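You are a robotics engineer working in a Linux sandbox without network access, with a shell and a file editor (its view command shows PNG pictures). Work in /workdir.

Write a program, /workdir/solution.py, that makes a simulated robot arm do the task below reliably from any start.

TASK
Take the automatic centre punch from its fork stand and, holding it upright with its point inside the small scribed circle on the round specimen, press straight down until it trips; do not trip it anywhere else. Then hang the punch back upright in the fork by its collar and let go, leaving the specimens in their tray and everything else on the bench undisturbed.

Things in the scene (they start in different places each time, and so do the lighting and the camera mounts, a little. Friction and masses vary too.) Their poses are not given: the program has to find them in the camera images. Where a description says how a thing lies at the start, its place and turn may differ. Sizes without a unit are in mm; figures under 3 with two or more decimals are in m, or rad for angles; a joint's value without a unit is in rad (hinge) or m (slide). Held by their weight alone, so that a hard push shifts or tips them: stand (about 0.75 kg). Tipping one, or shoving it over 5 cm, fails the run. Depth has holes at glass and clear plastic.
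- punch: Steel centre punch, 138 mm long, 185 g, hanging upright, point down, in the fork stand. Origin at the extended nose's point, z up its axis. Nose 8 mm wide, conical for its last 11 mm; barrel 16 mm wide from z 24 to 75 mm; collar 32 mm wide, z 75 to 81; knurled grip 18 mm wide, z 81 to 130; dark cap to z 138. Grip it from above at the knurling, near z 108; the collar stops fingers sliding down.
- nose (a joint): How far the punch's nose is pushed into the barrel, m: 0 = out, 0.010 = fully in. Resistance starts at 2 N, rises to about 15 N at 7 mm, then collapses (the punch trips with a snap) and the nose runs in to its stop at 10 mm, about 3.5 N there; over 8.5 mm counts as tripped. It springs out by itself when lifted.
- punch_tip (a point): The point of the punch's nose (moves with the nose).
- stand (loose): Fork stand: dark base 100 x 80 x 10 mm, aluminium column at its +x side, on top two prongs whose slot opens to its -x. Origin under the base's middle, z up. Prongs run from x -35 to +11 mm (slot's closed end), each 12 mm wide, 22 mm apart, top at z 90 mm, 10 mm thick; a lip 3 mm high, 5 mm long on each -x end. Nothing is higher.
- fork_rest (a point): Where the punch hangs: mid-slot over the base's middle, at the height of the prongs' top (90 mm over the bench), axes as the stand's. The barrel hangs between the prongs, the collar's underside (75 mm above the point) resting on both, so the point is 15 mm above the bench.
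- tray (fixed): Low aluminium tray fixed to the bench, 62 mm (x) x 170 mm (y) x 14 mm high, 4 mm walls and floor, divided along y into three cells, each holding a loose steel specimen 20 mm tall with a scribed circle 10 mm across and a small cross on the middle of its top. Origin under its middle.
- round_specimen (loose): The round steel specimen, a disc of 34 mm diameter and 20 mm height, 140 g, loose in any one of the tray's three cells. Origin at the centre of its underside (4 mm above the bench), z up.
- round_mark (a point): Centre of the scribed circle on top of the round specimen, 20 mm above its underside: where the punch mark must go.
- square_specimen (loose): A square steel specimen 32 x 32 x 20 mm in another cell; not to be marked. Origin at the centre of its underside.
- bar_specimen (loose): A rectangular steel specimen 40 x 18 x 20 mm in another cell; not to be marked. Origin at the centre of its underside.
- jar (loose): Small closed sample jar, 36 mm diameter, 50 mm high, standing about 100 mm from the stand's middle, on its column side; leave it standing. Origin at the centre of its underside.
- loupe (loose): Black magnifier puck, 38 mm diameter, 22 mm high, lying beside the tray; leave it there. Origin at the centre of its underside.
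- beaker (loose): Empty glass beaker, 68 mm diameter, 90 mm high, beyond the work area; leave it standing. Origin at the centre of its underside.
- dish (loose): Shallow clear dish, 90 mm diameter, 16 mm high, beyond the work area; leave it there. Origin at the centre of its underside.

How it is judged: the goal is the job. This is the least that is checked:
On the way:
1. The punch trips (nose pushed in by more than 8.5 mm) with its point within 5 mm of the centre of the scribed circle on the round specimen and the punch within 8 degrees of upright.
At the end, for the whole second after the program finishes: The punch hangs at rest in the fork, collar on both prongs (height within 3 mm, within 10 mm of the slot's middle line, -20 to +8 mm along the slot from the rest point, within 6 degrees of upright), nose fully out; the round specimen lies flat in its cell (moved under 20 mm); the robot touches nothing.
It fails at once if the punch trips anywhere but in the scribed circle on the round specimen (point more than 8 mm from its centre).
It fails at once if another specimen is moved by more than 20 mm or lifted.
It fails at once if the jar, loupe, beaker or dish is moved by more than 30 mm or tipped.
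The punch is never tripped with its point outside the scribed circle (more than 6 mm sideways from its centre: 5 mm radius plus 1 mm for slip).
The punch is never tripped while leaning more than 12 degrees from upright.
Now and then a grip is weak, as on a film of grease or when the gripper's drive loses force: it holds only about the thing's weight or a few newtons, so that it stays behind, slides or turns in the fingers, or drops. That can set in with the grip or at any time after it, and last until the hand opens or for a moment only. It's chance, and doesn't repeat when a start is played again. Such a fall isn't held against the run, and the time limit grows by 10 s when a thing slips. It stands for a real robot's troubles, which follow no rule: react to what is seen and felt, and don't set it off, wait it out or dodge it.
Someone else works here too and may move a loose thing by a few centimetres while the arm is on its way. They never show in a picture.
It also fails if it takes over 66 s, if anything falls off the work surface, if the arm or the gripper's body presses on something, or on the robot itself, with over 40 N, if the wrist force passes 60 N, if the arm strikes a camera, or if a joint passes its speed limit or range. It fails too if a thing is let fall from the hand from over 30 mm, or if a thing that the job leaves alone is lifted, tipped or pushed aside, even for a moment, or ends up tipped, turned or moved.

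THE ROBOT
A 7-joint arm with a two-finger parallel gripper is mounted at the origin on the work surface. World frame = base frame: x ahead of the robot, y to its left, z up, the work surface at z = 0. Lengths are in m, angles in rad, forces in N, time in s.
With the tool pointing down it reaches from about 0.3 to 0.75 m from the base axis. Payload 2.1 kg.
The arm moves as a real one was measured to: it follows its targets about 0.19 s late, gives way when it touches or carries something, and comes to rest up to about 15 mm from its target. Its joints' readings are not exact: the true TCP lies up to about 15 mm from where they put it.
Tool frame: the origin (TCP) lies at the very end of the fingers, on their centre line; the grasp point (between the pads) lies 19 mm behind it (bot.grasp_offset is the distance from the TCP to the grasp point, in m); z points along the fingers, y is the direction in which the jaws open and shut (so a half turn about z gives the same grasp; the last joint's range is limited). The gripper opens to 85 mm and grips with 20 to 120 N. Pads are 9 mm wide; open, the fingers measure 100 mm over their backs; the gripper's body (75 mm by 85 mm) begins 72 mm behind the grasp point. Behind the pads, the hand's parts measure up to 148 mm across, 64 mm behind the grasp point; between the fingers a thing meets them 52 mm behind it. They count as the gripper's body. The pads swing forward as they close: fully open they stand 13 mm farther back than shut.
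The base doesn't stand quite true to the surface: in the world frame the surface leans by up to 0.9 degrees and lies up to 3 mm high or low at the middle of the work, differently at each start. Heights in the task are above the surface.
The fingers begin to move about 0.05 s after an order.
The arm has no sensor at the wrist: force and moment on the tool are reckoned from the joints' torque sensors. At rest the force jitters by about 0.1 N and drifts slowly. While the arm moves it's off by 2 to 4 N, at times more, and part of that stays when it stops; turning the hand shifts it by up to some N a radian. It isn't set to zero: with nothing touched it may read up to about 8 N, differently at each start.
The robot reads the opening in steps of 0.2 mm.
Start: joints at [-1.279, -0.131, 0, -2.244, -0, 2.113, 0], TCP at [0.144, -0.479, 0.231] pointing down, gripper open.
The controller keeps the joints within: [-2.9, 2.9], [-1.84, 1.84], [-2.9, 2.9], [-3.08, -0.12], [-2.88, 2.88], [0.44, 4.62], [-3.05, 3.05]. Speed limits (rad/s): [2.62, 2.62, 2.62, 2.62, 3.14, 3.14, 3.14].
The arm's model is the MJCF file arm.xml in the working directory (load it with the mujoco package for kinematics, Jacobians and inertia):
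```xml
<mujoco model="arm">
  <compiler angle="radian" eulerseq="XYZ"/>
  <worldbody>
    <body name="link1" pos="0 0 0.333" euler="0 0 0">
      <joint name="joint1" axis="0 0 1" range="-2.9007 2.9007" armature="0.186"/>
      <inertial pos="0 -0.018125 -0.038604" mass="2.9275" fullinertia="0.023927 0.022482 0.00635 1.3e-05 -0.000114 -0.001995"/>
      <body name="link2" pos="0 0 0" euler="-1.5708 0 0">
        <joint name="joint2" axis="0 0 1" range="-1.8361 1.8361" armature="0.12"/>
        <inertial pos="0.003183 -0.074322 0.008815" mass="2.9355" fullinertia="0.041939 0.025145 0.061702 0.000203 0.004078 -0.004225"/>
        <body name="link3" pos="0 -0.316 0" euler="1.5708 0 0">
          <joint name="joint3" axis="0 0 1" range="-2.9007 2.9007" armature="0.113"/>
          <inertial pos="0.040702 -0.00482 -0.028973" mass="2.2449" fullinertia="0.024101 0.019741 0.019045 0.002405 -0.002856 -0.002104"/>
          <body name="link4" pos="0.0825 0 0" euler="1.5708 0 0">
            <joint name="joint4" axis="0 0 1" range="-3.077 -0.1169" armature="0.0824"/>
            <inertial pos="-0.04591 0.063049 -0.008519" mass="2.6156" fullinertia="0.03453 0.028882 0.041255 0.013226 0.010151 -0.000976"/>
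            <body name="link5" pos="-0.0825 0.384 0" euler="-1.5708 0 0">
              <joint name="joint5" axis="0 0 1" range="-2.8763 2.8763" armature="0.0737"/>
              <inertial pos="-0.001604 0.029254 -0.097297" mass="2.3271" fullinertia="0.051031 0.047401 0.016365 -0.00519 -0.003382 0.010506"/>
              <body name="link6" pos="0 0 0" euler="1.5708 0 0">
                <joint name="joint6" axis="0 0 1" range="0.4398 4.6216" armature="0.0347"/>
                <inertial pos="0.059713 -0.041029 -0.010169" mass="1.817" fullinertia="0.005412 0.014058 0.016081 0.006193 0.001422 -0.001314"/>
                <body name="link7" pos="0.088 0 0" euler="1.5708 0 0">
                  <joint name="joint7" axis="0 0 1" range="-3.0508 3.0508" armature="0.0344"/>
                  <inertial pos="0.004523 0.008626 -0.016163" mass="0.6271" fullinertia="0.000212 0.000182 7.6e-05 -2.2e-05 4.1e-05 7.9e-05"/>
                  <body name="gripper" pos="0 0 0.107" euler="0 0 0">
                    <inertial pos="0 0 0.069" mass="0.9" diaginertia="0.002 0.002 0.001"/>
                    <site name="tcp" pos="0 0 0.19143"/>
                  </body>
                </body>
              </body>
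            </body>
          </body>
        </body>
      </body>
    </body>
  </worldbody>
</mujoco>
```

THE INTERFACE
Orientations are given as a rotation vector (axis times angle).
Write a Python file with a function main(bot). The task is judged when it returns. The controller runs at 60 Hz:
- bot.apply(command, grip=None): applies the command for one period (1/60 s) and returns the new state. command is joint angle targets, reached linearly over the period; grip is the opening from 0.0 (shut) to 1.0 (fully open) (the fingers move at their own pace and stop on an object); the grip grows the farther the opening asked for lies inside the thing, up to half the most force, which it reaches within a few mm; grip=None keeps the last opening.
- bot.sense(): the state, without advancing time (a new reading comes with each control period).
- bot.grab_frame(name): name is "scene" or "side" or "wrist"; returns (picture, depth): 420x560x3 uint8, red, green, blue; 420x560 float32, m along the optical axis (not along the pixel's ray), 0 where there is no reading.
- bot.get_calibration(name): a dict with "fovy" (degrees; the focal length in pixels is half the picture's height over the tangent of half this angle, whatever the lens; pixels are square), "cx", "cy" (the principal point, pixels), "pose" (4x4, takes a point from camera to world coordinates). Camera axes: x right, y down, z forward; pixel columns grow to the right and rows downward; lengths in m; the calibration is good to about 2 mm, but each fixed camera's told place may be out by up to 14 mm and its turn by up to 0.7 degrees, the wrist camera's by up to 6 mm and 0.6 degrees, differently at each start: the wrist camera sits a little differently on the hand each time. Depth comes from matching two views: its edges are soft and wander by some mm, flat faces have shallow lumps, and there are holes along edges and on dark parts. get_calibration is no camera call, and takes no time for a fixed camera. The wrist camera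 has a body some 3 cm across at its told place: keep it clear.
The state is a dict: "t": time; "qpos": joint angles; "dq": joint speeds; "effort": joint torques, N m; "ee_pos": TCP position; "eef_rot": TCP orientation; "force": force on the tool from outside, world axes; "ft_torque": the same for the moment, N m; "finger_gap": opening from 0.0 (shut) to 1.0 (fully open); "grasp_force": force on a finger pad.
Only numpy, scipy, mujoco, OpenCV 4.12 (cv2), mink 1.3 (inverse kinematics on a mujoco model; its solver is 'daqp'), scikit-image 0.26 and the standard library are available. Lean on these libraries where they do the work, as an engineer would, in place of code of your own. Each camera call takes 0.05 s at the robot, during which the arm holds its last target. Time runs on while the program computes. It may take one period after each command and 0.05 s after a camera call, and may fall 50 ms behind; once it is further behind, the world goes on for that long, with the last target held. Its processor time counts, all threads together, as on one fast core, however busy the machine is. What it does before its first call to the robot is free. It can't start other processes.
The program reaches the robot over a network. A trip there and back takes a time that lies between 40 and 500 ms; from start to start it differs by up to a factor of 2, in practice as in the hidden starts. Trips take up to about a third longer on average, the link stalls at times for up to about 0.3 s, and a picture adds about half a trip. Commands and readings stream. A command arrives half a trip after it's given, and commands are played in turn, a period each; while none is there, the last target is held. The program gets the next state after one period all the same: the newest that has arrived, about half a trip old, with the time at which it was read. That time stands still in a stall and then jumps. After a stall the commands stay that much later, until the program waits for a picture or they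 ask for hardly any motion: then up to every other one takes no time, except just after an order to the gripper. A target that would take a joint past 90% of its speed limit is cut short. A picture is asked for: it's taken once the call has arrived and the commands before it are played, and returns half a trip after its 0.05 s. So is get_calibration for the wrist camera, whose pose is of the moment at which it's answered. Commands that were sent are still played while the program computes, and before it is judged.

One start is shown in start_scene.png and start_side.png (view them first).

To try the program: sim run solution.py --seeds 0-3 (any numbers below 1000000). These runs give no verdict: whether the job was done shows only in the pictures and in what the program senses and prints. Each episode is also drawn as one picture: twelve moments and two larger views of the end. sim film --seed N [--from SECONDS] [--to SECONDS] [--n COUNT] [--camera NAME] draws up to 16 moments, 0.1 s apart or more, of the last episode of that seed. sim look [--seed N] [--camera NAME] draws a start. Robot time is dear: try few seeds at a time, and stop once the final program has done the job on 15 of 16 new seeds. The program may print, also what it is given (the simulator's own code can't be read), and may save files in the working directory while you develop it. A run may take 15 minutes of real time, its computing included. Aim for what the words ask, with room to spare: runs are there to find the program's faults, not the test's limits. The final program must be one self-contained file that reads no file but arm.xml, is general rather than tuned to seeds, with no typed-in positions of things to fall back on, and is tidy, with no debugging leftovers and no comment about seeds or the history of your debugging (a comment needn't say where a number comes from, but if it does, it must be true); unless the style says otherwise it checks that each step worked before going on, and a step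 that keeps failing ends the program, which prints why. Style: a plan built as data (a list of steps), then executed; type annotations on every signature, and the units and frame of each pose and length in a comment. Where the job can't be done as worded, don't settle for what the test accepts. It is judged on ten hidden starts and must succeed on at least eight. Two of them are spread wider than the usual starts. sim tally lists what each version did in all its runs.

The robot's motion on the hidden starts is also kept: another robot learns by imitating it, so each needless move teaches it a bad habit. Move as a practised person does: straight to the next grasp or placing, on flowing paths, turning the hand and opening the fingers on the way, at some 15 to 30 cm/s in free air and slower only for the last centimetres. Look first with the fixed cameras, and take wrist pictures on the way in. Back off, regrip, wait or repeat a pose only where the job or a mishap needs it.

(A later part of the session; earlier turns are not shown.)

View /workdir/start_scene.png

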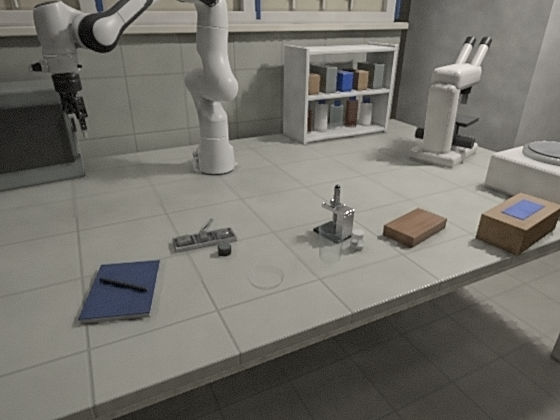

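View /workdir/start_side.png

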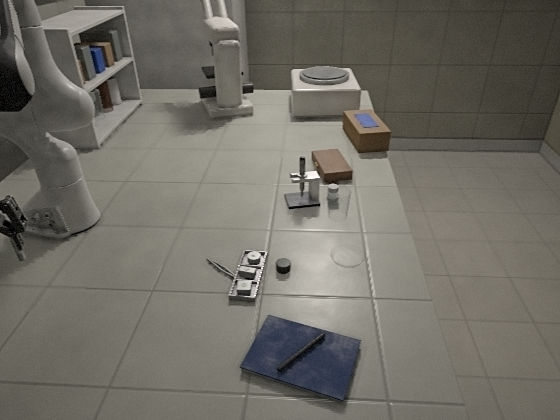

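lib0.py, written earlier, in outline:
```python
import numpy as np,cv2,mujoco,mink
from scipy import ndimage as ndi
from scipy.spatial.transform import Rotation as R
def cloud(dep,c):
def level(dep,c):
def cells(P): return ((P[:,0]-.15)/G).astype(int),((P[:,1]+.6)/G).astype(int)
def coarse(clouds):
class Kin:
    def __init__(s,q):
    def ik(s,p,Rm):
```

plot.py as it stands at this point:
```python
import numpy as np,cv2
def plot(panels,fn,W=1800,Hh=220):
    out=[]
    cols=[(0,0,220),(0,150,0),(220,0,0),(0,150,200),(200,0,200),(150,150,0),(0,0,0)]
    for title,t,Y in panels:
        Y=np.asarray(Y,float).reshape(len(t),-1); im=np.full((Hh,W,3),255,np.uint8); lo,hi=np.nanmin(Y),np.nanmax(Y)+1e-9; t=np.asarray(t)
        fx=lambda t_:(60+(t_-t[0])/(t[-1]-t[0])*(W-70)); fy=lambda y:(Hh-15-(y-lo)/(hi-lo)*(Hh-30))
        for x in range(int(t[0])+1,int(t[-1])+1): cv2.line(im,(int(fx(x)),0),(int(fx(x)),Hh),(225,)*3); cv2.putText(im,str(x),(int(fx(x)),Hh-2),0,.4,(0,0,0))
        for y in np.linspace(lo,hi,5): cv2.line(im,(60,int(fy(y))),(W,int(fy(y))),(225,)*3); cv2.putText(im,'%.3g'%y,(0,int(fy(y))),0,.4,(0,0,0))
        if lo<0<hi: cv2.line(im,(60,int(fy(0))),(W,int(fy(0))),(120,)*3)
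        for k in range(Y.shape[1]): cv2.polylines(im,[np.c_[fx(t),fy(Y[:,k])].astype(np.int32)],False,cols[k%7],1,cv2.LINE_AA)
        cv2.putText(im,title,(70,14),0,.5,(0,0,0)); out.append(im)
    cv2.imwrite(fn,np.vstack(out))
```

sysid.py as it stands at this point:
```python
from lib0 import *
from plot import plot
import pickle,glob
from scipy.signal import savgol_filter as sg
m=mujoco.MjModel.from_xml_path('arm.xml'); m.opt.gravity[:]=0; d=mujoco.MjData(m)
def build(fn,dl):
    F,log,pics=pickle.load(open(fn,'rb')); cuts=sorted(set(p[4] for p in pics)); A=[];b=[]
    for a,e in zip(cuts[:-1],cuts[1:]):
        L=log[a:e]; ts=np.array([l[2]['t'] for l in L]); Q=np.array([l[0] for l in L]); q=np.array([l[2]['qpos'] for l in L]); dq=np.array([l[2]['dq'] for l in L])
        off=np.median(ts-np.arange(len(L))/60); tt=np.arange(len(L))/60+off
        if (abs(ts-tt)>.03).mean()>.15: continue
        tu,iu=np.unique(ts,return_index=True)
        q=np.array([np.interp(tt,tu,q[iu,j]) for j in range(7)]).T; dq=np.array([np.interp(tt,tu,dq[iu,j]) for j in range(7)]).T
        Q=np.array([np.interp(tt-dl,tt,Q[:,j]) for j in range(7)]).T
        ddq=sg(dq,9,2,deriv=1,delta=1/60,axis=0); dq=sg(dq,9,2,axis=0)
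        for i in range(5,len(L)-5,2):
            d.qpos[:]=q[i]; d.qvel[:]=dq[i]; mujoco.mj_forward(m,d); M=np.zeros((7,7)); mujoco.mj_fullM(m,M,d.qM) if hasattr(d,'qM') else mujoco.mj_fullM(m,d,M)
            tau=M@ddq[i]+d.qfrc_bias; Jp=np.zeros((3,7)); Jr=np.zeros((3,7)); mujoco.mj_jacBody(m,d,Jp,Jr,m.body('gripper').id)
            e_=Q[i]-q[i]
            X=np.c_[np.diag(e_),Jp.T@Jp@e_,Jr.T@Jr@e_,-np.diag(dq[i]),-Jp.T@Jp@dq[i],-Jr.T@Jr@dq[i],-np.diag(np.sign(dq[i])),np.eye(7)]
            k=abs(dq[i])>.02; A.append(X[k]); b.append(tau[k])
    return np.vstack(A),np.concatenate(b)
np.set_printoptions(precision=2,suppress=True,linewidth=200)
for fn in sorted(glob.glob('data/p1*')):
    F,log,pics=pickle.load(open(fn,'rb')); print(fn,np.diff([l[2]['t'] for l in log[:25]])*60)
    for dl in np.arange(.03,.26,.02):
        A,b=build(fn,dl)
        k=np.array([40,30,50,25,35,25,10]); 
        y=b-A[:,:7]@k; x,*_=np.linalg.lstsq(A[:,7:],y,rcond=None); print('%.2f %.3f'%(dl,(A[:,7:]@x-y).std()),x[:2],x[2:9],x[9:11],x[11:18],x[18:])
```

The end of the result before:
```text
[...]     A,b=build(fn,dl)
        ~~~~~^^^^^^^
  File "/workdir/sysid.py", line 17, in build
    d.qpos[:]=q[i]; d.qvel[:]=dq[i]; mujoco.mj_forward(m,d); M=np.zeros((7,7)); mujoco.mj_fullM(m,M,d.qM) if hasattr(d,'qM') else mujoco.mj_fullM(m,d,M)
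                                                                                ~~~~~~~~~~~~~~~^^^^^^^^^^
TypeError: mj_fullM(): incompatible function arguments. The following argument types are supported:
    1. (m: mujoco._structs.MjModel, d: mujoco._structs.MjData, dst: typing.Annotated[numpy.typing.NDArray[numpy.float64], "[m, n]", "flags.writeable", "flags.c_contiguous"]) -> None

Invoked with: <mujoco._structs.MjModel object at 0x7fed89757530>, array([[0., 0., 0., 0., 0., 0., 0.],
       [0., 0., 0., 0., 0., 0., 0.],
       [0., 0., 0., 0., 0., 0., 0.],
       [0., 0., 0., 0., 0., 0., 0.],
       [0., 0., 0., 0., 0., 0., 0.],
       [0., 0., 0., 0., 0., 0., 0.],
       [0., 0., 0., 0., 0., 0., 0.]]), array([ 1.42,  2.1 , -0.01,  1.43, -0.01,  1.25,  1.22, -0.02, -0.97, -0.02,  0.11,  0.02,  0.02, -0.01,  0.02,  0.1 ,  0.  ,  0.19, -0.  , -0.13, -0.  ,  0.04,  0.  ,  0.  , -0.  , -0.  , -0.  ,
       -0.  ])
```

```bash
cd /workdir; sed -i "s/mujoco.mj_fullM(m,M,d.qM) if hasattr(d,'qM') else //" sysid.py; python sysid.py
```

```text
data/p1_-0.227.pkl [1.  1.5 1.  1.  1.  1.  1.  1.  1.  1.  1.  1.  1.  1.  1.  0.5 1.  0.5 1.  2.  1.  1.  1.  1. ]
0.03 0.855 [-1.12  2.13] [10.45  8.34  6.76  7.7   1.33  4.94  2.51] [-11.1    1.59] [ 1.1   0.77 -0.23  0.58  0.57  0.57  0.56] [ 0.29  0.22 -0.04 -0.08 -0.57 -0.   -0.41]
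0.05 0.737 [27.14  3.31] [9.76 8.14 7.28 7.47 1.83 4.72 2.4 ] [-5.12  1.93] [ 1.05  0.76 -0.05  0.57  0.62  0.56  0.59] [ 0.29  0.3   0.01 -0.12 -0.62 -0.01 -0.46]
0.07 0.621 [62.14  4.62] [9.05 7.93 7.8  7.22 2.29 4.45 2.27] [1.35 2.2 ] [1.   0.75 0.1  0.58 0.65 0.55 0.61] [ 0.27  0.38  0.04 -0.17 -0.65 -0.02 -0.47]
0.09 0.506 [106.05   6.13] [8.34 7.73 8.26 6.96 2.7  4.15 2.12] [8.35 2.38] [0.95 0.76 0.23 0.6  0.67 0.55 0.61] [ 0.24  0.47  0.07 -0.22 -0.67 -0.04 -0.46]
0.11 0.389 [161.35   7.93] [7.63 7.55 8.54 6.71 3.06 3.79 1.94] [15.8   2.46] [0.89 0.77 0.34 0.64 0.65 0.56 0.59] [ 0.18  0.57  0.07 -0.28 -0.65 -0.06 -0.4 ]
0.13 0.269 [230.65  10.21] [6.92 7.42 8.53 6.46 3.35 3.39 1.74] [23.47  2.42] [0.82 0.79 0.42 0.69 0.61 0.57 0.54] [ 0.09  0.69  0.05 -0.34 -0.61 -0.08 -0.28]
0.15 0.149 [315.79  13.31] [6.21 7.36 8.06 6.19 3.59 2.93 1.49] [30.77  2.26] [0.75 0.82 0.49 0.76 0.52 0.59 0.46] [-0.04  0.82 -0.02 -0.4  -0.52 -0.1  -0.09]
0.17 0.089 [413.8  17.6] [5.52 7.4  6.91 5.88 3.81 2.4  1.21] [36.4   1.95] [0.67 0.83 0.53 0.85 0.4  0.62 0.36] [-0.21  0.96 -0.14 -0.47 -0.4  -0.13  0.18]
0.19 0.207 [516.89  23.46] [4.85 7.54 4.99 5.5  4.11 1.8  0.9 ] [38.79  1.47] [0.59 0.82 0.57 0.95 0.24 0.66 0.23] [-0.42  1.1  -0.32 -0.53 -0.24 -0.16  0.53]
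0.21 0.378 [605.24  30.65] [4.19 7.72 2.43 4.99 4.56 1.13 0.59] [36.   0.8] [0.51 0.78 0.59 1.03 0.07 0.7  0.1 ] [-0.65  1.2  -0.55 -0.58 -0.07 -0.19  0.9 ]
0.23 0.559 [651.25  37.78] [ 3.52  7.8  -0.27  4.32  5.19  0.45  0.31] [27.17 -0.02] [ 0.44  0.69  0.59  1.07 -0.07  0.74 -0.  ] [-0.84  1.24 -0.78 -0.59  0.07 -0.21  1.22]
0.25 0.727 [636.83  42.68] [ 2.81  7.58 -2.4   3.54  5.87 -0.18  0.1 ] [14.05 -0.88] [ 0.38  0.57  0.57  1.04 -0.14  0.75 -0.05] [-0.92  1.19 -0.93 -0.56  0.14 -0.21  1.37]
data/p1_-0.232.pkl [0.5 1.5 1.  0.5 1.5 0.5 0.5 0.  0.  3.5 1.5 0.5 1.5 0.5 1.5 1.  1.  1.  1.  1.  1.  0.5 1.5 1. ]
0.03 0.520 [130.87  -3.93] [13.45  9.5   4.59  8.69  0.    4.6   2.7 ] [12.4  -0.88] [0.47 1.1  0.11 1.   0.   0.61 0.01] [-0.47  0.48  0.11 -0.32  0.    0.04  0.06]
0.05 0.449 [157.61  -2.82] [12.79  9.16  1.34  8.38  0.    4.31  2.25] [15.79 -0.4 ] [0.43 1.1  0.17 0.96 0.   0.59 0.05] [-0.43  0.56  0.17 -0.35  0.    0.03  0.03]
0.07 0.384 [189.66  -1.43] [12.08  8.86 -1.5   8.06 -0.    3.98  1.75] [19.16  0.14] [ 0.39  1.12  0.22  0.92 -0.    0.56  0.1 ] [-0.39  0.66  0.22 -0.39  0.    0.01 -0.01]
0.09 0.328 [228.35   0.28] [11.33  8.59 -2.89  7.74 -0.    3.62  1.19] [22.48  0.74] [ 0.34  1.13  0.26  0.89 -0.    0.55  0.15] [-0.34  0.77  0.26 -0.44  0.   -0.01 -0.06]
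0.11 0.286 [274.8    2.32] [10.51  8.38 -1.6   7.41  0.    3.22  0.56] [25.54  1.39] [0.29 1.14 0.27 0.86 0.   0.53 0.21] [-0.29  0.89  0.27 -0.51  0.   -0.03 -0.12]
0.13 0.268 [329.66   4.56] [ 9.6   8.24  3.33  7.07 -0.    2.8  -0.14] [28.04  2.06] [0.24 1.14 0.24 0.83 0.   0.51 0.27] [-0.24  1.03  0.24 -0.58  0.   -0.05 -0.2 ]
0.15 0.283 [392.06   6.79] [ 8.57  8.17 12.03  6.72 -0.    2.36 -0.9 ] [29.45  2.7 ] [0.19 1.14 0.15 0.81 0.   0.48 0.33] [-0.19  1.17  0.15 -0.66  0.   -0.08 -0.29]
0.17 0.330 [456.85   8.73] [ 7.43  8.13 22.8   6.35 -0.    1.91 -1.69] [28.87  3.24] [ 0.14  1.12  0.03  0.79 -0.    0.46  0.38] [-0.14  1.31  0.03 -0.74  0.   -0.1  -0.39]
0.19 0.402 [516.69  10.25] [ 6.17  8.11 33.04  5.94 -0.    1.45 -2.46] [25.63  3.65] [ 0.08  1.07 -0.1   0.77  0.    0.43  0.42] [-0.08  1.43 -0.1  -0.8   0.   -0.12 -0.48]
0.21 0.486 [560.36  11.24] [ 4.83  8.04 40.03  5.48 -0.    1.   -3.13] [19.33  3.88] [ 0.04  0.99 -0.21  0.75  0.    0.41  0.44] [-0.04  1.5  -0.21 -0.84  0.   -0.13 -0.56]
0.23 0.570 [579.19  11.71] [ 3.47  7.83 41.73  4.94  0.    0.54 -3.64] [10.47  3.92] [ 0.    0.89 -0.27  0.72  0.    0.4   0.46] [-0.    1.5  -0.27 -0.83  0.   -0.13 -0.61]
0.25 0.641 [574.13  11.72] [ 2.18  7.46 37.93  4.36 -0.    0.07 -3.96] [0.37 3.78] [-0.02  0.78 -0.27  0.68  0.    0.4   0.45] [ 0.02  1.46 -0.27 -0.8   0.   -0.12 -0.63]
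data/p1_0.278.pkl [1.  1.  1.  1.  1.  1.  1.  1.  1.  0.5 1.5 1.  1.  1.  1.  1.  1.  1.  1.  1.  1.  1.  1.  1. ]
0.03 0.545 [88.49 -2.23] [11.83  8.78 24.84  8.68  0.    4.61  2.13] [ 8.42 -0.32] [ 0.55  0.67  0.21  0.63 -0.    0.52  0.16] [-0.55  0.28 -0.49 -0.13  0.    0.02 -0.02]
0.05 0.488 [115.09  -0.84] [11.35  8.61 25.2   8.46  0.    4.34  1.96] [11.89  0.2 ] [ 0.5   0.72  0.26  0.64 -0.    0.53  0.14] [-0.5   0.37 -0.56 -0.15  0.    0.01 -0.06]
0.07 0.436 [147.25   0.7 ] [10.81  8.49 24.93  8.24 -0.    4.04  1.79] [15.55  0.75] [ 0.45  0.76  0.29  0.66 -0.    0.54  0.11] [-0.45  0.47 -0.6  -0.19  0.   -0.01 -0.12]
0.09 0.393 [186.66   2.25] [10.19  8.41 23.87  8.01 -0.    3.72  1.62] [19.45  1.28] [0.39 0.8  0.3  0.68 0.   0.54 0.07] [-0.39  0.58 -0.59 -0.23  0.   -0.03 -0.18]
0.11 0.363 [235.11   3.53] [ 9.47  8.39 21.88  7.8  -0.    3.38  1.43] [23.51  1.75] [ 0.33  0.84  0.3   0.71 -0.    0.54  0.02] [-0.33  0.71 -0.53 -0.28  0.   -0.05 -0.26]
0.13 0.355 [294.31   4.24] [ 8.65  8.45 18.89  7.59 -0.    3.03  1.24] [27.51  2.11] [ 0.26  0.88  0.26  0.74  0.    0.52 -0.06] [-0.26  0.86 -0.42 -0.34  0.   -0.07 -0.35]
0.15 0.376 [364.88   4.26] [ 7.7   8.6  14.97  7.4  -0.    2.69  1.03] [30.91  2.39] [ 0.18  0.91  0.19  0.79 -0.    0.49 -0.15] [-0.18  1.02 -0.24 -0.4   0.   -0.09 -0.46]
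0.17 0.429 [442.86   3.86] [ 6.66  8.85 10.6   7.19  0.    2.34  0.81] [32.59  2.65] [ 0.09  0.93  0.09  0.85 -0.    0.44 -0.26] [-0.09  1.19 -0.01 -0.47  0.   -0.11 -0.58]
0.19 0.512 [520.71   3.42] [ 5.54  9.18  6.34  6.92 -0.    2.    0.57] [31.42  2.92] [ 0.01  0.92 -0.04  0.89  0.    0.39 -0.37] [-0.01  1.36  0.27 -0.53  0.   -0.13 -0.71]
0.21 0.616 [582.32   3.28] [ 4.38  9.48  3.23  6.56 -0.    1.65  0.35] [26.32  3.18] [-0.07  0.88 -0.19  0.92  0.    0.34 -0.46] [ 0.07  1.49  0.55 -0.58  0.   -0.14 -0.81]
0.23 0.724 [608.89   3.54] [ 3.25  9.56  2.37  6.04 -0.    1.26  0.15] [17.32  3.32] [-0.12  0.8  -0.36  0.91  0.    0.31 -0.5 ] [ 0.12  1.55  0.8  -0.6   0.   -0.14 -0.87]
0.25 0.819 [593.65   4.03] [ 2.19  9.27  4.14  5.38 -0.    0.8  -0.03] [6.18 3.26] [-0.14  0.68 -0.52  0.85 -0.    0.31 -0.5 ] [ 0.14  1.51  0.96 -0.57  0.   -0.13 -0.85]
```

```bash
cd /workdir; cat > v4.py <<'E'
from lib0 import *
import pickle,glob
rows=[]
for fn in sorted(glob.glob('data/p0*')):
    d=pickle.load(open(fn,'rb')); (im,dep),c=d['wrist']
    h=cv2.applyColorMap((np.clip((dep-.11)/.1,0,1)*255).astype(np.uint8),cv2.COLORMAP_TURBO); h[dep==0]=0
    im=np.clip(im[...,::-1]*1.4,0,255).astype(np.uint8)
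    rows.append(np.hstack([cv2.resize(a[245:335,u:u+90],None,fx=4,fy=4,interpolation=0) for u in (130,345) for a in (im,h)]))
cv2.imwrite('pics/a.png',np.vstack(rows[:5]))
E
python v4.py
```

View /workdir/pics/a.png

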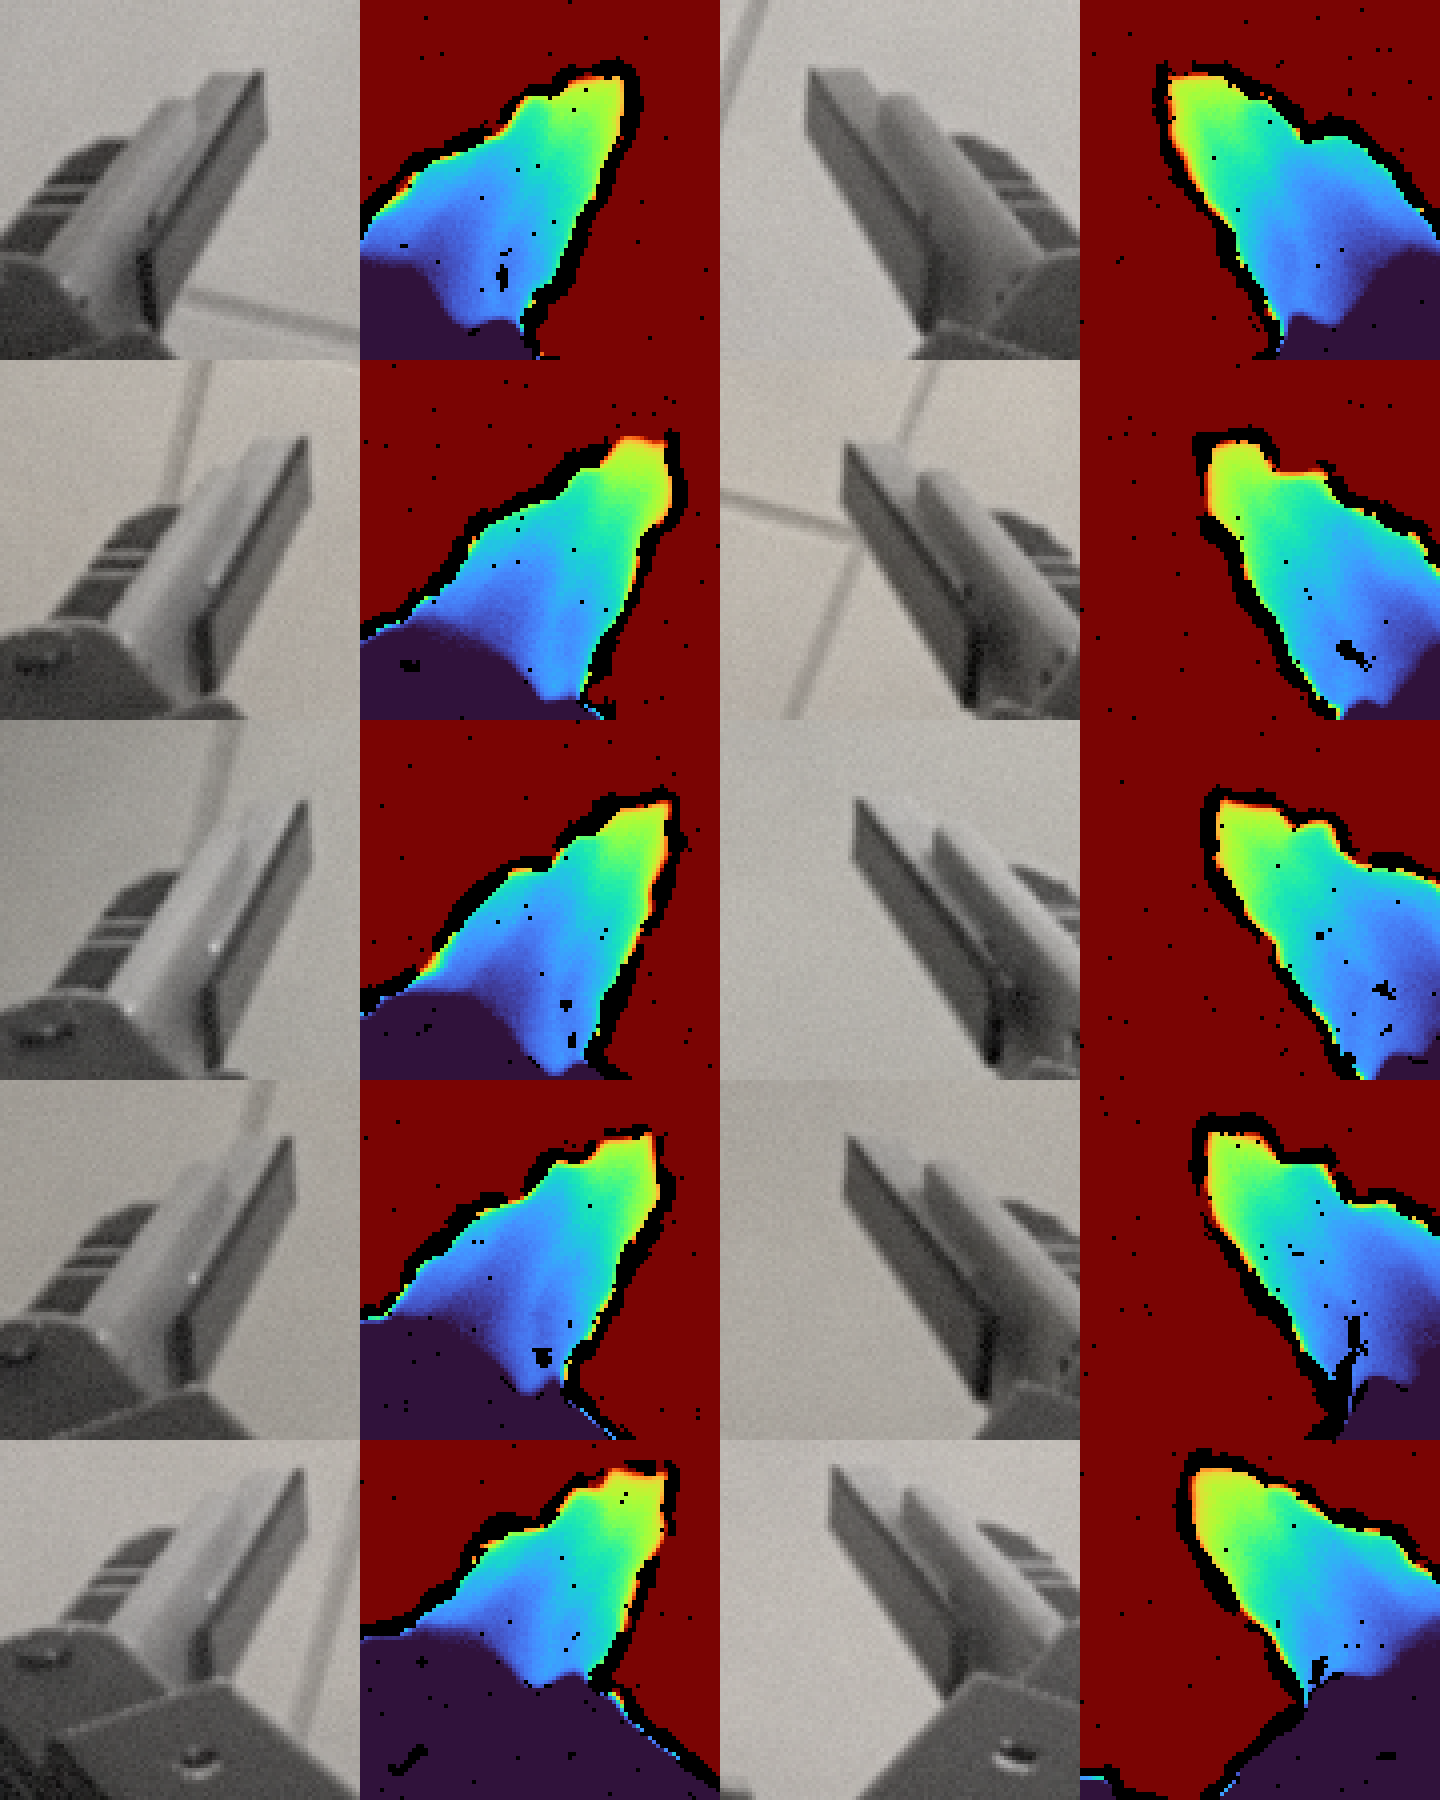

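```bash
cd /workdir; cat > v5.py <<'E'
from lib0 import *
import pickle,glob
def plane(P):
    m=abs(P[:,2]-np.median(P[:,2]))<.03; A=np.c_[P[:,:2],np.ones(len(P))]
    for t in (.008,.004,.002,.002):
        k=np.linalg.lstsq(A[m],P[m,2],rcond=None)[0]; h=P[:,2]-A@k; m=abs(h)<t
    return k,h[m].std()
rows=[]
for fn in sorted(glob.glob('data/p1*')):
    F,log,pics=pickle.load(open(fn,'rb')); row=[]
    for i,(t,(im,dep),s,c,n) in enumerate(pics):
        P=cloud(dep,c); ok=dep>.2; k,sd=plane(P[ok][::7]); z0=k@[*s['ee_pos'][:2],1]
        nrm=np.array([-k[0],-k[1],1]); nrm/=np.linalg.norm(nrm); Rl=R.align_vectors([[0,0,1]],[nrm])[0].as_matrix()
        Q=(P-[*s['ee_pos'][:2],z0])@Rl.T+[*s['ee_pos'][:2],0]
        msg=''
        if t[:2]=='st' and i:
            cap=Q[(dep>.17)&(Q[...,2]>.135)&(Q[...,2]<.16)&(np.hypot(*(Q[...,:2]-s['ee_pos'][:2]).transpose(2,0,1))<.025)]
            top=Q[ok&(abs(Q[...,2]-.09)<.005)]
            msg=(cap.mean(0).round(4),np.percentile(cap[:,2],95).round(4),np.median(top[:,2]).round(4))
            if i in(3,4):
                S=Q[(dep>.15)&(Q[...,2]>.02)]-[*cap.mean(0)[:2],0]; S=S[(abs(S[:,:2])<.06).all(1)]
                a=np.full((400,400,3),255,np.uint8); b=a.copy()
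                col=cv2.applyColorMap((np.clip((S[:,2]-.07)/.09,0,1)*255).astype(np.uint8),cv2.COLORMAP_TURBO)[:,0]
                for p,cc in zip(S,col):
                    cv2.circle(a,(int(200+p[1]*3500),int(200+p[0]*3500)),1,cc.tolist(),-1)
                    if abs(p[1])<.004: cv2.circle(b,(int(200+p[0]*3500),int(600-p[2]*3500)),1,cc.tolist(),-1)
                row+=[a,b]
        print(t,np.degrees(k[:2]).round(2),round(z0,4),round(sd,5),msg)
    rows.append(np.hstack(row))
cv2.imwrite('pics/a.png',np.vstack(rows))
E
python v5.py
```

View /workdir/pics/a.png

```text
start [-0.06 -0.59] -0.0022 0.00081 
tray.2 [1.41 0.74] 0.0047 0.00077 
tray.12 [1.36 0.85] 0.0046 0.00072 
st.24 [ 0.83 -0.38] 0.0023 0.00082 (array([ 0.5491, -0.2301,  0.1485]), np.float64(0.1536), np.float64(0.0901))
st.17 [ 0.85 -0.34] 0.0021 0.00075 (array([ 0.5488, -0.2292,  0.1483]), np.float64(0.1536), np.float64(0.0902))
st.17g [ 0.85 -0.35] 0.0021 0.00075 (array([ 0.5488, -0.2299,  0.1484]), np.float64(0.1537), np.float64(0.0902))
st.17g [ 0.85 -0.35] 0.0021 0.00076 (array([ 0.5491, -0.2293,  0.1485]), np.float64(0.1541), np.float64(0.0902))
start [-0.89 -1.04] 0.0046 0.0008 
tray.2 [ 0.45 -1.5 ] 0.0073 0.00078 
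tray.12 [ 0.48 -1.46] 0.0076 0.00072 
st.24 [ 0.79 -1.27] 0.0075 0.00081 (array([ 0.5977, -0.2434,  0.1487]), np.float64(0.1542), np.float64(0.0903))
st.17 [ 0.83 -1.21] 0.0077 0.00075 (array([ 0.5964, -0.2404,  0.1489]), np.float64(0.1541), np.float64(0.0904))
st.17g [ 0.85 -1.22] 0.0078 0.00076 (array([ 0.5962, -0.2403,  0.1486]), np.float64(0.1542), np.float64(0.0903))
st.17g [ 0.85 -1.22] 0.0078 0.00075 (array([ 0.5958, -0.2383,  0.149 ]), np.float64(0.157), np.float64(0.0904))
start [-1.24 -1.5 ] 0.0112 0.00079 
tray.2 [ 0.29 -1.3 ] 0.0065 0.00078 
tray.12 [ 0.32 -1.24] 0.0065 0.00072 
st.24 [ 0.82 -0.42] 0.0068 0.0008 (array([0.5391, 0.2865, 0.1486]), np.float64(0.1537), np.float64(0.0901))
st.17 [ 0.8  -0.37] 0.0068 0.00074 (array([0.5372, 0.2878, 0.1486]), np.float64(0.1538), np.float64(0.0903))
st.17g [ 0.79 -0.37] 0.0068 0.00075 (array([0.5367, 0.2879, 0.1489]), np.float64(0.1549), np.float64(0.0904))
st.17g [ 0.79 -0.37] 0.0068 0.00075 (array([0.5365, 0.2867, 0.1489]), np.float64(0.1566), np.float64(0.0904))
```

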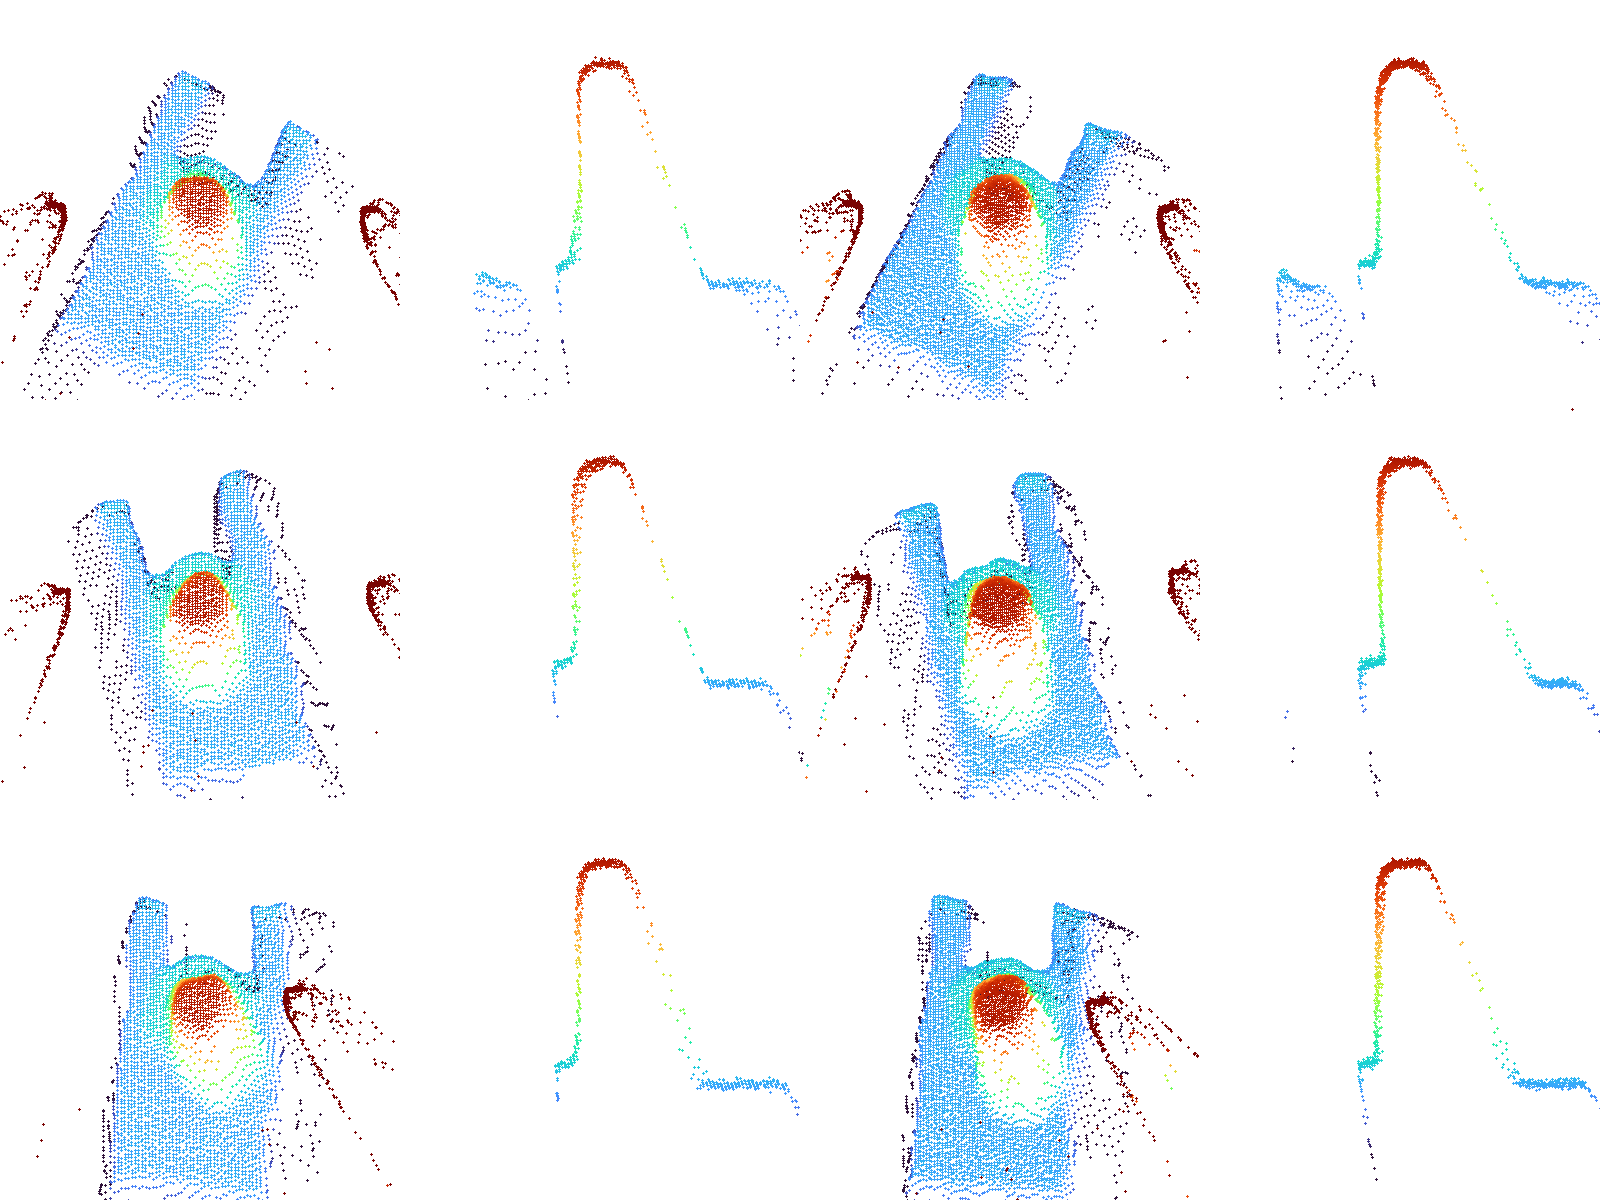

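```bash
cd /workdir; mkdir -p parts; cat > parts/a_head.py <<'E'
"""Take the centre punch from its fork, trip it on the round specimen's mark and hang it back.

Units are m, rad, N and s. Poses are 4x4 matrices. Frames:
  world  the base frame, as the joint readings give it
  tool   origin at the TCP, z along the fingers, y across the jaws, the wrist camera on its -x side
  punch  origin at the extended point, z up the axis
  stand  origin under the base's middle, z up, the slot opening to -x
"Height" is always measured from the bench surface.
"""
from __future__ import annotations

from collections import Counter
from dataclasses import dataclass, field
from typing import Any, Callable, Sequence

import cv2
import mink
import mujoco
import numpy as np
from scipy import ndimage, optimize
from scipy.spatial.transform import Rotation

Array = np.ndarray
cv2.setNumThreads(1)

DT = 1 / 60                       # s, control period
UP = np.array([0.0, 0.0, 1.0])    # unit vector, world


class Failure(Exception):
    """A step's check did not pass."""


def pose(rotation: Array, position: Sequence[float]) -> Array:
    """4x4 pose from a rotation matrix and a position (m)."""
    result = np.eye(4)
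    result[:3, :3], result[:3, 3] = rotation, position
    return result


def transform(frame: Array, points: Array) -> Array:
    """Points (m) given in `frame`, expressed in that frame's parent."""
    return np.asarray(points) @ frame[:3, :3].T + frame[:3, 3]


def about_z(yaw: float) -> Array:
    """Rotation by `yaw` (rad) about z."""
    return Rotation.from_euler("z", yaw).as_matrix()


def pointing_down(yaw: float) -> Array:
    """Tool orientation (world) with the fingers down and tool x at `yaw` (rad)."""
    return about_z(yaw) @ np.diag([1.0, -1.0, -1.0])


def turn_onto(source: Array, target: Array) -> Array:
    """Smallest rotation that takes direction `source` to direction `target`."""
    return Rotation.align_vectors([target], [source])[0].as_matrix()


def unit(vector: Array) -> Array:
    """`vector` scaled to length 1."""
    return vector / np.linalg.norm(vector)


E
cat > parts/b_arm.py <<'E'
# ---------------------------------------------------------------- the arm

# The arm's servo is a spring and damper in joint space plus one at the flange.
JOINT_SPRING = np.array([40.0, 30, 50, 25, 35, 25, 10])             # N m/rad
JOINT_DAMPER = np.array([5.7, 7.4, 7.0, 5.9, 3.8, 2.5, 1.25])       # N m s/rad
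FLANGE_SPRING = np.array([400.0] * 3 + [15.0] * 3)                  # N/m, N m/rad
FLANGE_DAMPER = np.array([37.0] * 3 + [2.0] * 3)                    # N s/m, N m s/rad
JOINT_FRICTION = np.array([0.55, 0.8, 0.45, 0.75, 0.35, 0.55, 0.35])  # N m
TRIM_LIMIT = np.array([1.5, 3.0, 1.5, 2.5, 1.0, 1.0, 0.6])          # N m
JAW_SPAN = 0.085                  # m, full opening
BLEND_TICKS = 25                  # periods over which a path's corners and ends are rounded


@dataclass
class Waypoint:
    """A TCP pose (world, m) and the speed (m/s) on the way to it."""
    tcp: Array
    speed: float


class Arm:
    """Streams TCP poses to the robot, making up for its lag, friction and sag."""

    def __init__(self, bot: Any) -> None:
        self.bot = bot
        self.model = mujoco.MjModel.from_xml_path("arm.xml")
        self.state = bot.sense()
        self.config = mink.Configuration(self.model, self.state["qpos"])
        self.tcp_task = mink.FrameTask("tcp", "site", position_cost=1.0, orientation_cost=0.5)
        self.elbow_task = mink.PostureTask(self.model, cost=[0, 0, 0.02, 0, 0, 0, 0])
        self.elbow_task.set_target(np.zeros(7))
        self.limits = [mink.ConfigurationLimit(self.model, min_distance_from_limits=0.08)]
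        self.goal = self.tcp                      # TCP pose last asked for (world, m)
        self.joints = [self.config.q.copy()] * 2  # rad, joint goals sent so far
        self.trims = [np.zeros(7)] * 2            # N m, learnt torque corrections sent so far
        self.heading = np.zeros(7)                # -1..1, the way each joint last moved
        self.push = np.zeros(3)                   # N, world: force the tool is to exert
        self.push_at = np.zeros(3)                # m, tool: where it does so
        self.delay_ticks = 12                     # periods from a command to its reading

    @property
    def tcp(self) -> Array:
        """TCP pose as read (world, m)."""
        return pose(Rotation.from_rotvec(self.state["eef_rot"]).as_matrix(), self.state["ee_pos"])

    @property
    def gap(self) -> float:
        """Opening of the jaws (m)."""
        return self.state["finger_gap"] * JAW_SPAN

    def tick(self, goal: Array, opening: float | None = None, learn: bool = True) -> None:
        """One period toward TCP pose `goal` (world, m), with the jaws sent to `opening` (m)."""
        self.goal = goal
        self.tcp_task.set_target(mink.SE3.from_matrix(goal))
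        for _ in range(2):
            step = mink.solve_ik(self.config, [self.tcp_task, self.elbow_task], 1.0, "daqp",
                                 damping=1e-5, limits=self.limits)
            self.config.integrate_inplace(step, 1.0)
        joints = self.config.q.copy()
        speed = (joints - self.joints[-1]) / DT
        acceleration = (speed - (self.joints[-1] - self.joints[-2]) / DT) / DT
        self.heading = np.clip(self.heading + np.clip(speed * DT / 0.0005, -0.4, 0.4), -1, 1)

        data, hand = self.config.data, self.model.body("gripper").id
        flange, contact, inertial = np.zeros((6, 7)), np.zeros((3, 7)), np.zeros(7)
        mujoco.mj_forward(self.model, data)
        mujoco.mj_jacBody(self.model, data, flange[:3], flange[3:], hand)
        mujoco.mj_jac(self.model, data, contact, None, transform(goal, self.push_at), hand)
        mujoco.mj_mulM(self.model, data, inertial, np.clip(acceleration, -5, 5))
        spring = np.diag(JOINT_SPRING) + flange.T * FLANGE_SPRING @ flange
        damper = np.diag(JOINT_DAMPER) + flange.T * FLANGE_DAMPER @ flange

        trim = self.learnt_trim(spring) if learn else self.trims[-1]
        torque = (inertial + damper @ speed + JOINT_FRICTION * self.heading + trim
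                  + contact.T @ self.push)
        command = np.clip(joints + np.linalg.solve(spring, torque), *self.model.jnt_range.T)
        self.joints.append(joints)
        self.trims.append(trim)
        self.state = self.bot.apply(command, None if opening is None else opening / JAW_SPAN)

    def learnt_trim(self, spring: Array) -> Array:
        """Move the torque correction (N m) toward what the newest reading shows was needed."""
        # The link's delay varies, so the reading is set against the nearest recent goal.
        recent = np.array(self.joints[-(self.delay_ticks + 20):])
        errors = recent - self.state["qpos"]
        error = errors[np.argmin(np.linalg.norm(errors, axis=1))]
        sent = self.trims[max(0, len(self.trims) - self.delay_ticks - 8)]
        calm = 1 / (1 + (np.linalg.norm(self.state["dq"]) / 0.25) ** 2)
        trim = self.trims[-1] + calm * DT / 0.12 * (sent + spring @ error - self.trims[-1])
        return np.clip(trim, -TRIM_LIMIT, TRIM_LIMIT)

    def path(self, waypoints: Sequence[Waypoint]) -> list[Array]:
        """One TCP pose (world, m) per period along the waypoints, corners and ends rounded."""
        start = Rotation.from_matrix(self.goal[:3, :3])
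        knots, times, last = [np.r_[self.goal[:3, 3], 0, 0, 0]], [0.0], start
        for point in waypoints:
            rotation = Rotation.from_matrix(point.tcp[:3, :3])
            distance = np.linalg.norm(point.tcp[:3, 3] - knots[-1][:3])
            turn_time = (rotation * last.inv()).magnitude() / 1.2
            times.append(times[-1] + max(distance / point.speed, turn_time, DT))
            knots.append(np.r_[point.tcp[:3, 3], (rotation * start.inv()).as_rotvec()])
            last = rotation
        clock = np.arange(2 - BLEND_TICKS, times[-1] / DT + BLEND_TICKS) * DT
        window = np.hanning(BLEND_TICKS + 2)[1:-1]
        rows = np.transpose([np.convolve(np.interp(clock, times, column), window / window.sum(), "valid")
                             for column in np.transpose(knots)])
        rotations = (Rotation.from_rotvec(rows[:, 3:]) * start).as_matrix()
        return [pose(rotation, row[:3]) for rotation, row in zip(rotations, rows)]

    def move(self, waypoints: Sequence[Waypoint], opening: float | None = None,
             watch: Callable[[], None] | None = None) -> None:
        """Follow the waypoints; `watch` is called each period and may raise a Failure."""
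        for goal in self.path(waypoints):
            self.tick(goal, opening)
            if watch:
                watch()

    def miss(self, point: Array) -> Array:
        """How far (m, world) a point fixed to the tool (m, tool) lies from its goal."""
        return transform(self.tcp, point) - transform(self.goal, point)

    def settle(self, point: Array, tolerance: float, timeout: float = 1.2) -> None:
        """Hold the goal until `point` (m, tool) is within `tolerance` (m) of it, or `timeout` (s)."""
        for _ in range(int(timeout / DT)):
            if np.linalg.norm(self.miss(point)) < tolerance:
                return
            self.tick(self.goal)


E
cat > fake.py <<'E'
import numpy as np,mujoco,sys
exec(open('parts/a_head.py').read()+open('parts/b_arm.py').read())
from plot import plot
class Fake:
    def __init__(s,seed,rtt):
        r=np.random.default_rng(seed); s.m=m=mujoco.MjModel.from_xml_path('arm.xml'); m.opt.gravity[:]=0; m.opt.timestep=1/600
        m.dof_frictionloss[:]=np.array([.65,.9,.5,.85,.4,.58,.36])*r.uniform(.7,1.3,7); m.opt.noslip_iterations=5; m.dof_solimp[:,:2]=.999
        s.b=np.array([0,-.9,0,.45,0,.1,0])*r.uniform(.5,1.5)+r.normal(0,.1,7)
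        s.d=mujoco.MjData(m); s.d.qpos[:]=[-1.279,-.131,0,-2.244,0,2.113,0]; mujoco.mj_forward(m,s.d); s.n=int(rtt*30); s.cq=[s.d.qpos.copy()]*(s.n+1); s.sq=[s.read()]*(s.n+1); s.log=[]
    def read(s):
        d=s.d; return dict(t=d.time,qpos=d.qpos.copy(),dq=d.qvel.copy(),ee_pos=d.site_xpos[0].copy(),eef_rot=Rotation.from_matrix(d.site_xmat[0].reshape(3,3)).as_rotvec())
    def sense(s): return s.sq[0]
    def apply(s,q,g):
        s.cq.append(q); a=s.cq.pop(0); b=s.cq[0]; J=np.zeros((6,7))
        for i in range(10):
            mujoco.mj_jacBody(s.m,s.d,J[:3],J[3:],s.m.body('gripper').id); e=a+(b-a)*(i+1)/10-s.d.qpos
            s.d.qfrc_applied[:]=JOINT_SPRING*e+J.T@(FLANGE_SPRING*(J@e)-FLANGE_DAMPER*(J@s.d.qvel))-JOINT_DAMPER*s.d.qvel+s.b
            mujoco.mj_step(s.m,s.d)
        s.sq.append(s.read()); s.sq.pop(0); s.log.append((s.sq[-1],s.arm.goal)); return s.sq[0]
pan=[]; pt=np.array([0,0,.089])
for seed,rtt in enumerate([.07,.15,.3,.5,.15,.3]):
    b=Fake(seed,rtt); a=Arm(b); b.arm=a; a.delay_ticks=int(rtt*60)+1; out=[]
    W=lambda p,v,y=-1.57:Waypoint(pose(pointing_down(y),p),v)
    for wp in ([W([.55,.2,.185],.3)],[W([.56,.19,.15],.12),W([.56,.19,.104],.08)],[W([.56,.19,.134],.1)],[W([.49,.19,.134],.12),W([.5,-.15,.134],.25)],[W([.56,-.1,.138],.15)],[W([.563,-.102,.128],.05),W([.563,-.102,.115],.04)]):
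        a.move(wp)
        for i in range(a.delay_ticks): a.tick(a.goal,learn=False)
        out.append((a.miss(pt)*1000).round(1))
    for i in range(120): a.tick(a.goal)
    print(rtt,*out,(a.miss(pt)*1000).round(1))
    E=[transform(pose(Rotation.from_rotvec(b.log[i+b.n][0]['eef_rot']).as_matrix(),b.log[i+b.n][0]['ee_pos']),pt)-transform(b.log[i][1],pt) for i in range(len(b.log)-b.n)]
    pan.append((str(rtt),np.arange(len(E))/60,np.array(E)*1000))
plot(pan,'pics/a.png',1400,160)
E
python fake.py
```

View /workdir/pics/a.png

```text
0.07 [1.8 0.6 0.5] [-0.2  0.   1. ] [1.1 0.3 1.1] [ 1.6 -0.8 -0.9] [-0.5 -0.2  0.1] [-1.2  0.1  2.1] [ 0.2 -0.   0.1]
0.15 [-1.5 -2.1  1. ] [0.1 0.1 1.1] [-0.6 -0.2 -0.4] [-1.8  1.4  0.8] [-0.5  0.  -0.4] [ 1.1 -0.2  0.6] [ 0.3 -0.1 -0.5]
0.3 [1.1 0.9 0.2] [-0.5 -1.   0.5] [ 2.2 -0.   1.8] [ 1.8 -0.2 -0.7] [0.6 1.4 0.3] [-1.3 -1.   0.7] [-0.6 -0.5 -0.2]
0.5 [ 0.4 -0.1 -0.1] [ 0.1 -0.7  0.1] [-0.8 -1.   1. ] [-0.2  0.4 -1. ] [-0.1  0.9  0.2] [ 0.6 -1.1  0.4] [ 0.  -1.  -0.3]
0.15 [ 1.  -0.3  0.8] [-0.3  0.  -0.8] [1.2 0.4 0.7] [ 0.  -0.   0.2] [-0.7 -0.8 -0.2] [-0.8  0.7 -0.3] [-0.3 -0.   0. ]
0.3 [ 0.2 -0.   0.5] [-0.4 -0.1 -0.5] [ 1.3  0.4 -0.3] [-0.7  0.1  1.1] [-0.5 -0.7 -0.4] [-0.   0.6  0. ] [-0.3 -0.1 -0.1]
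```

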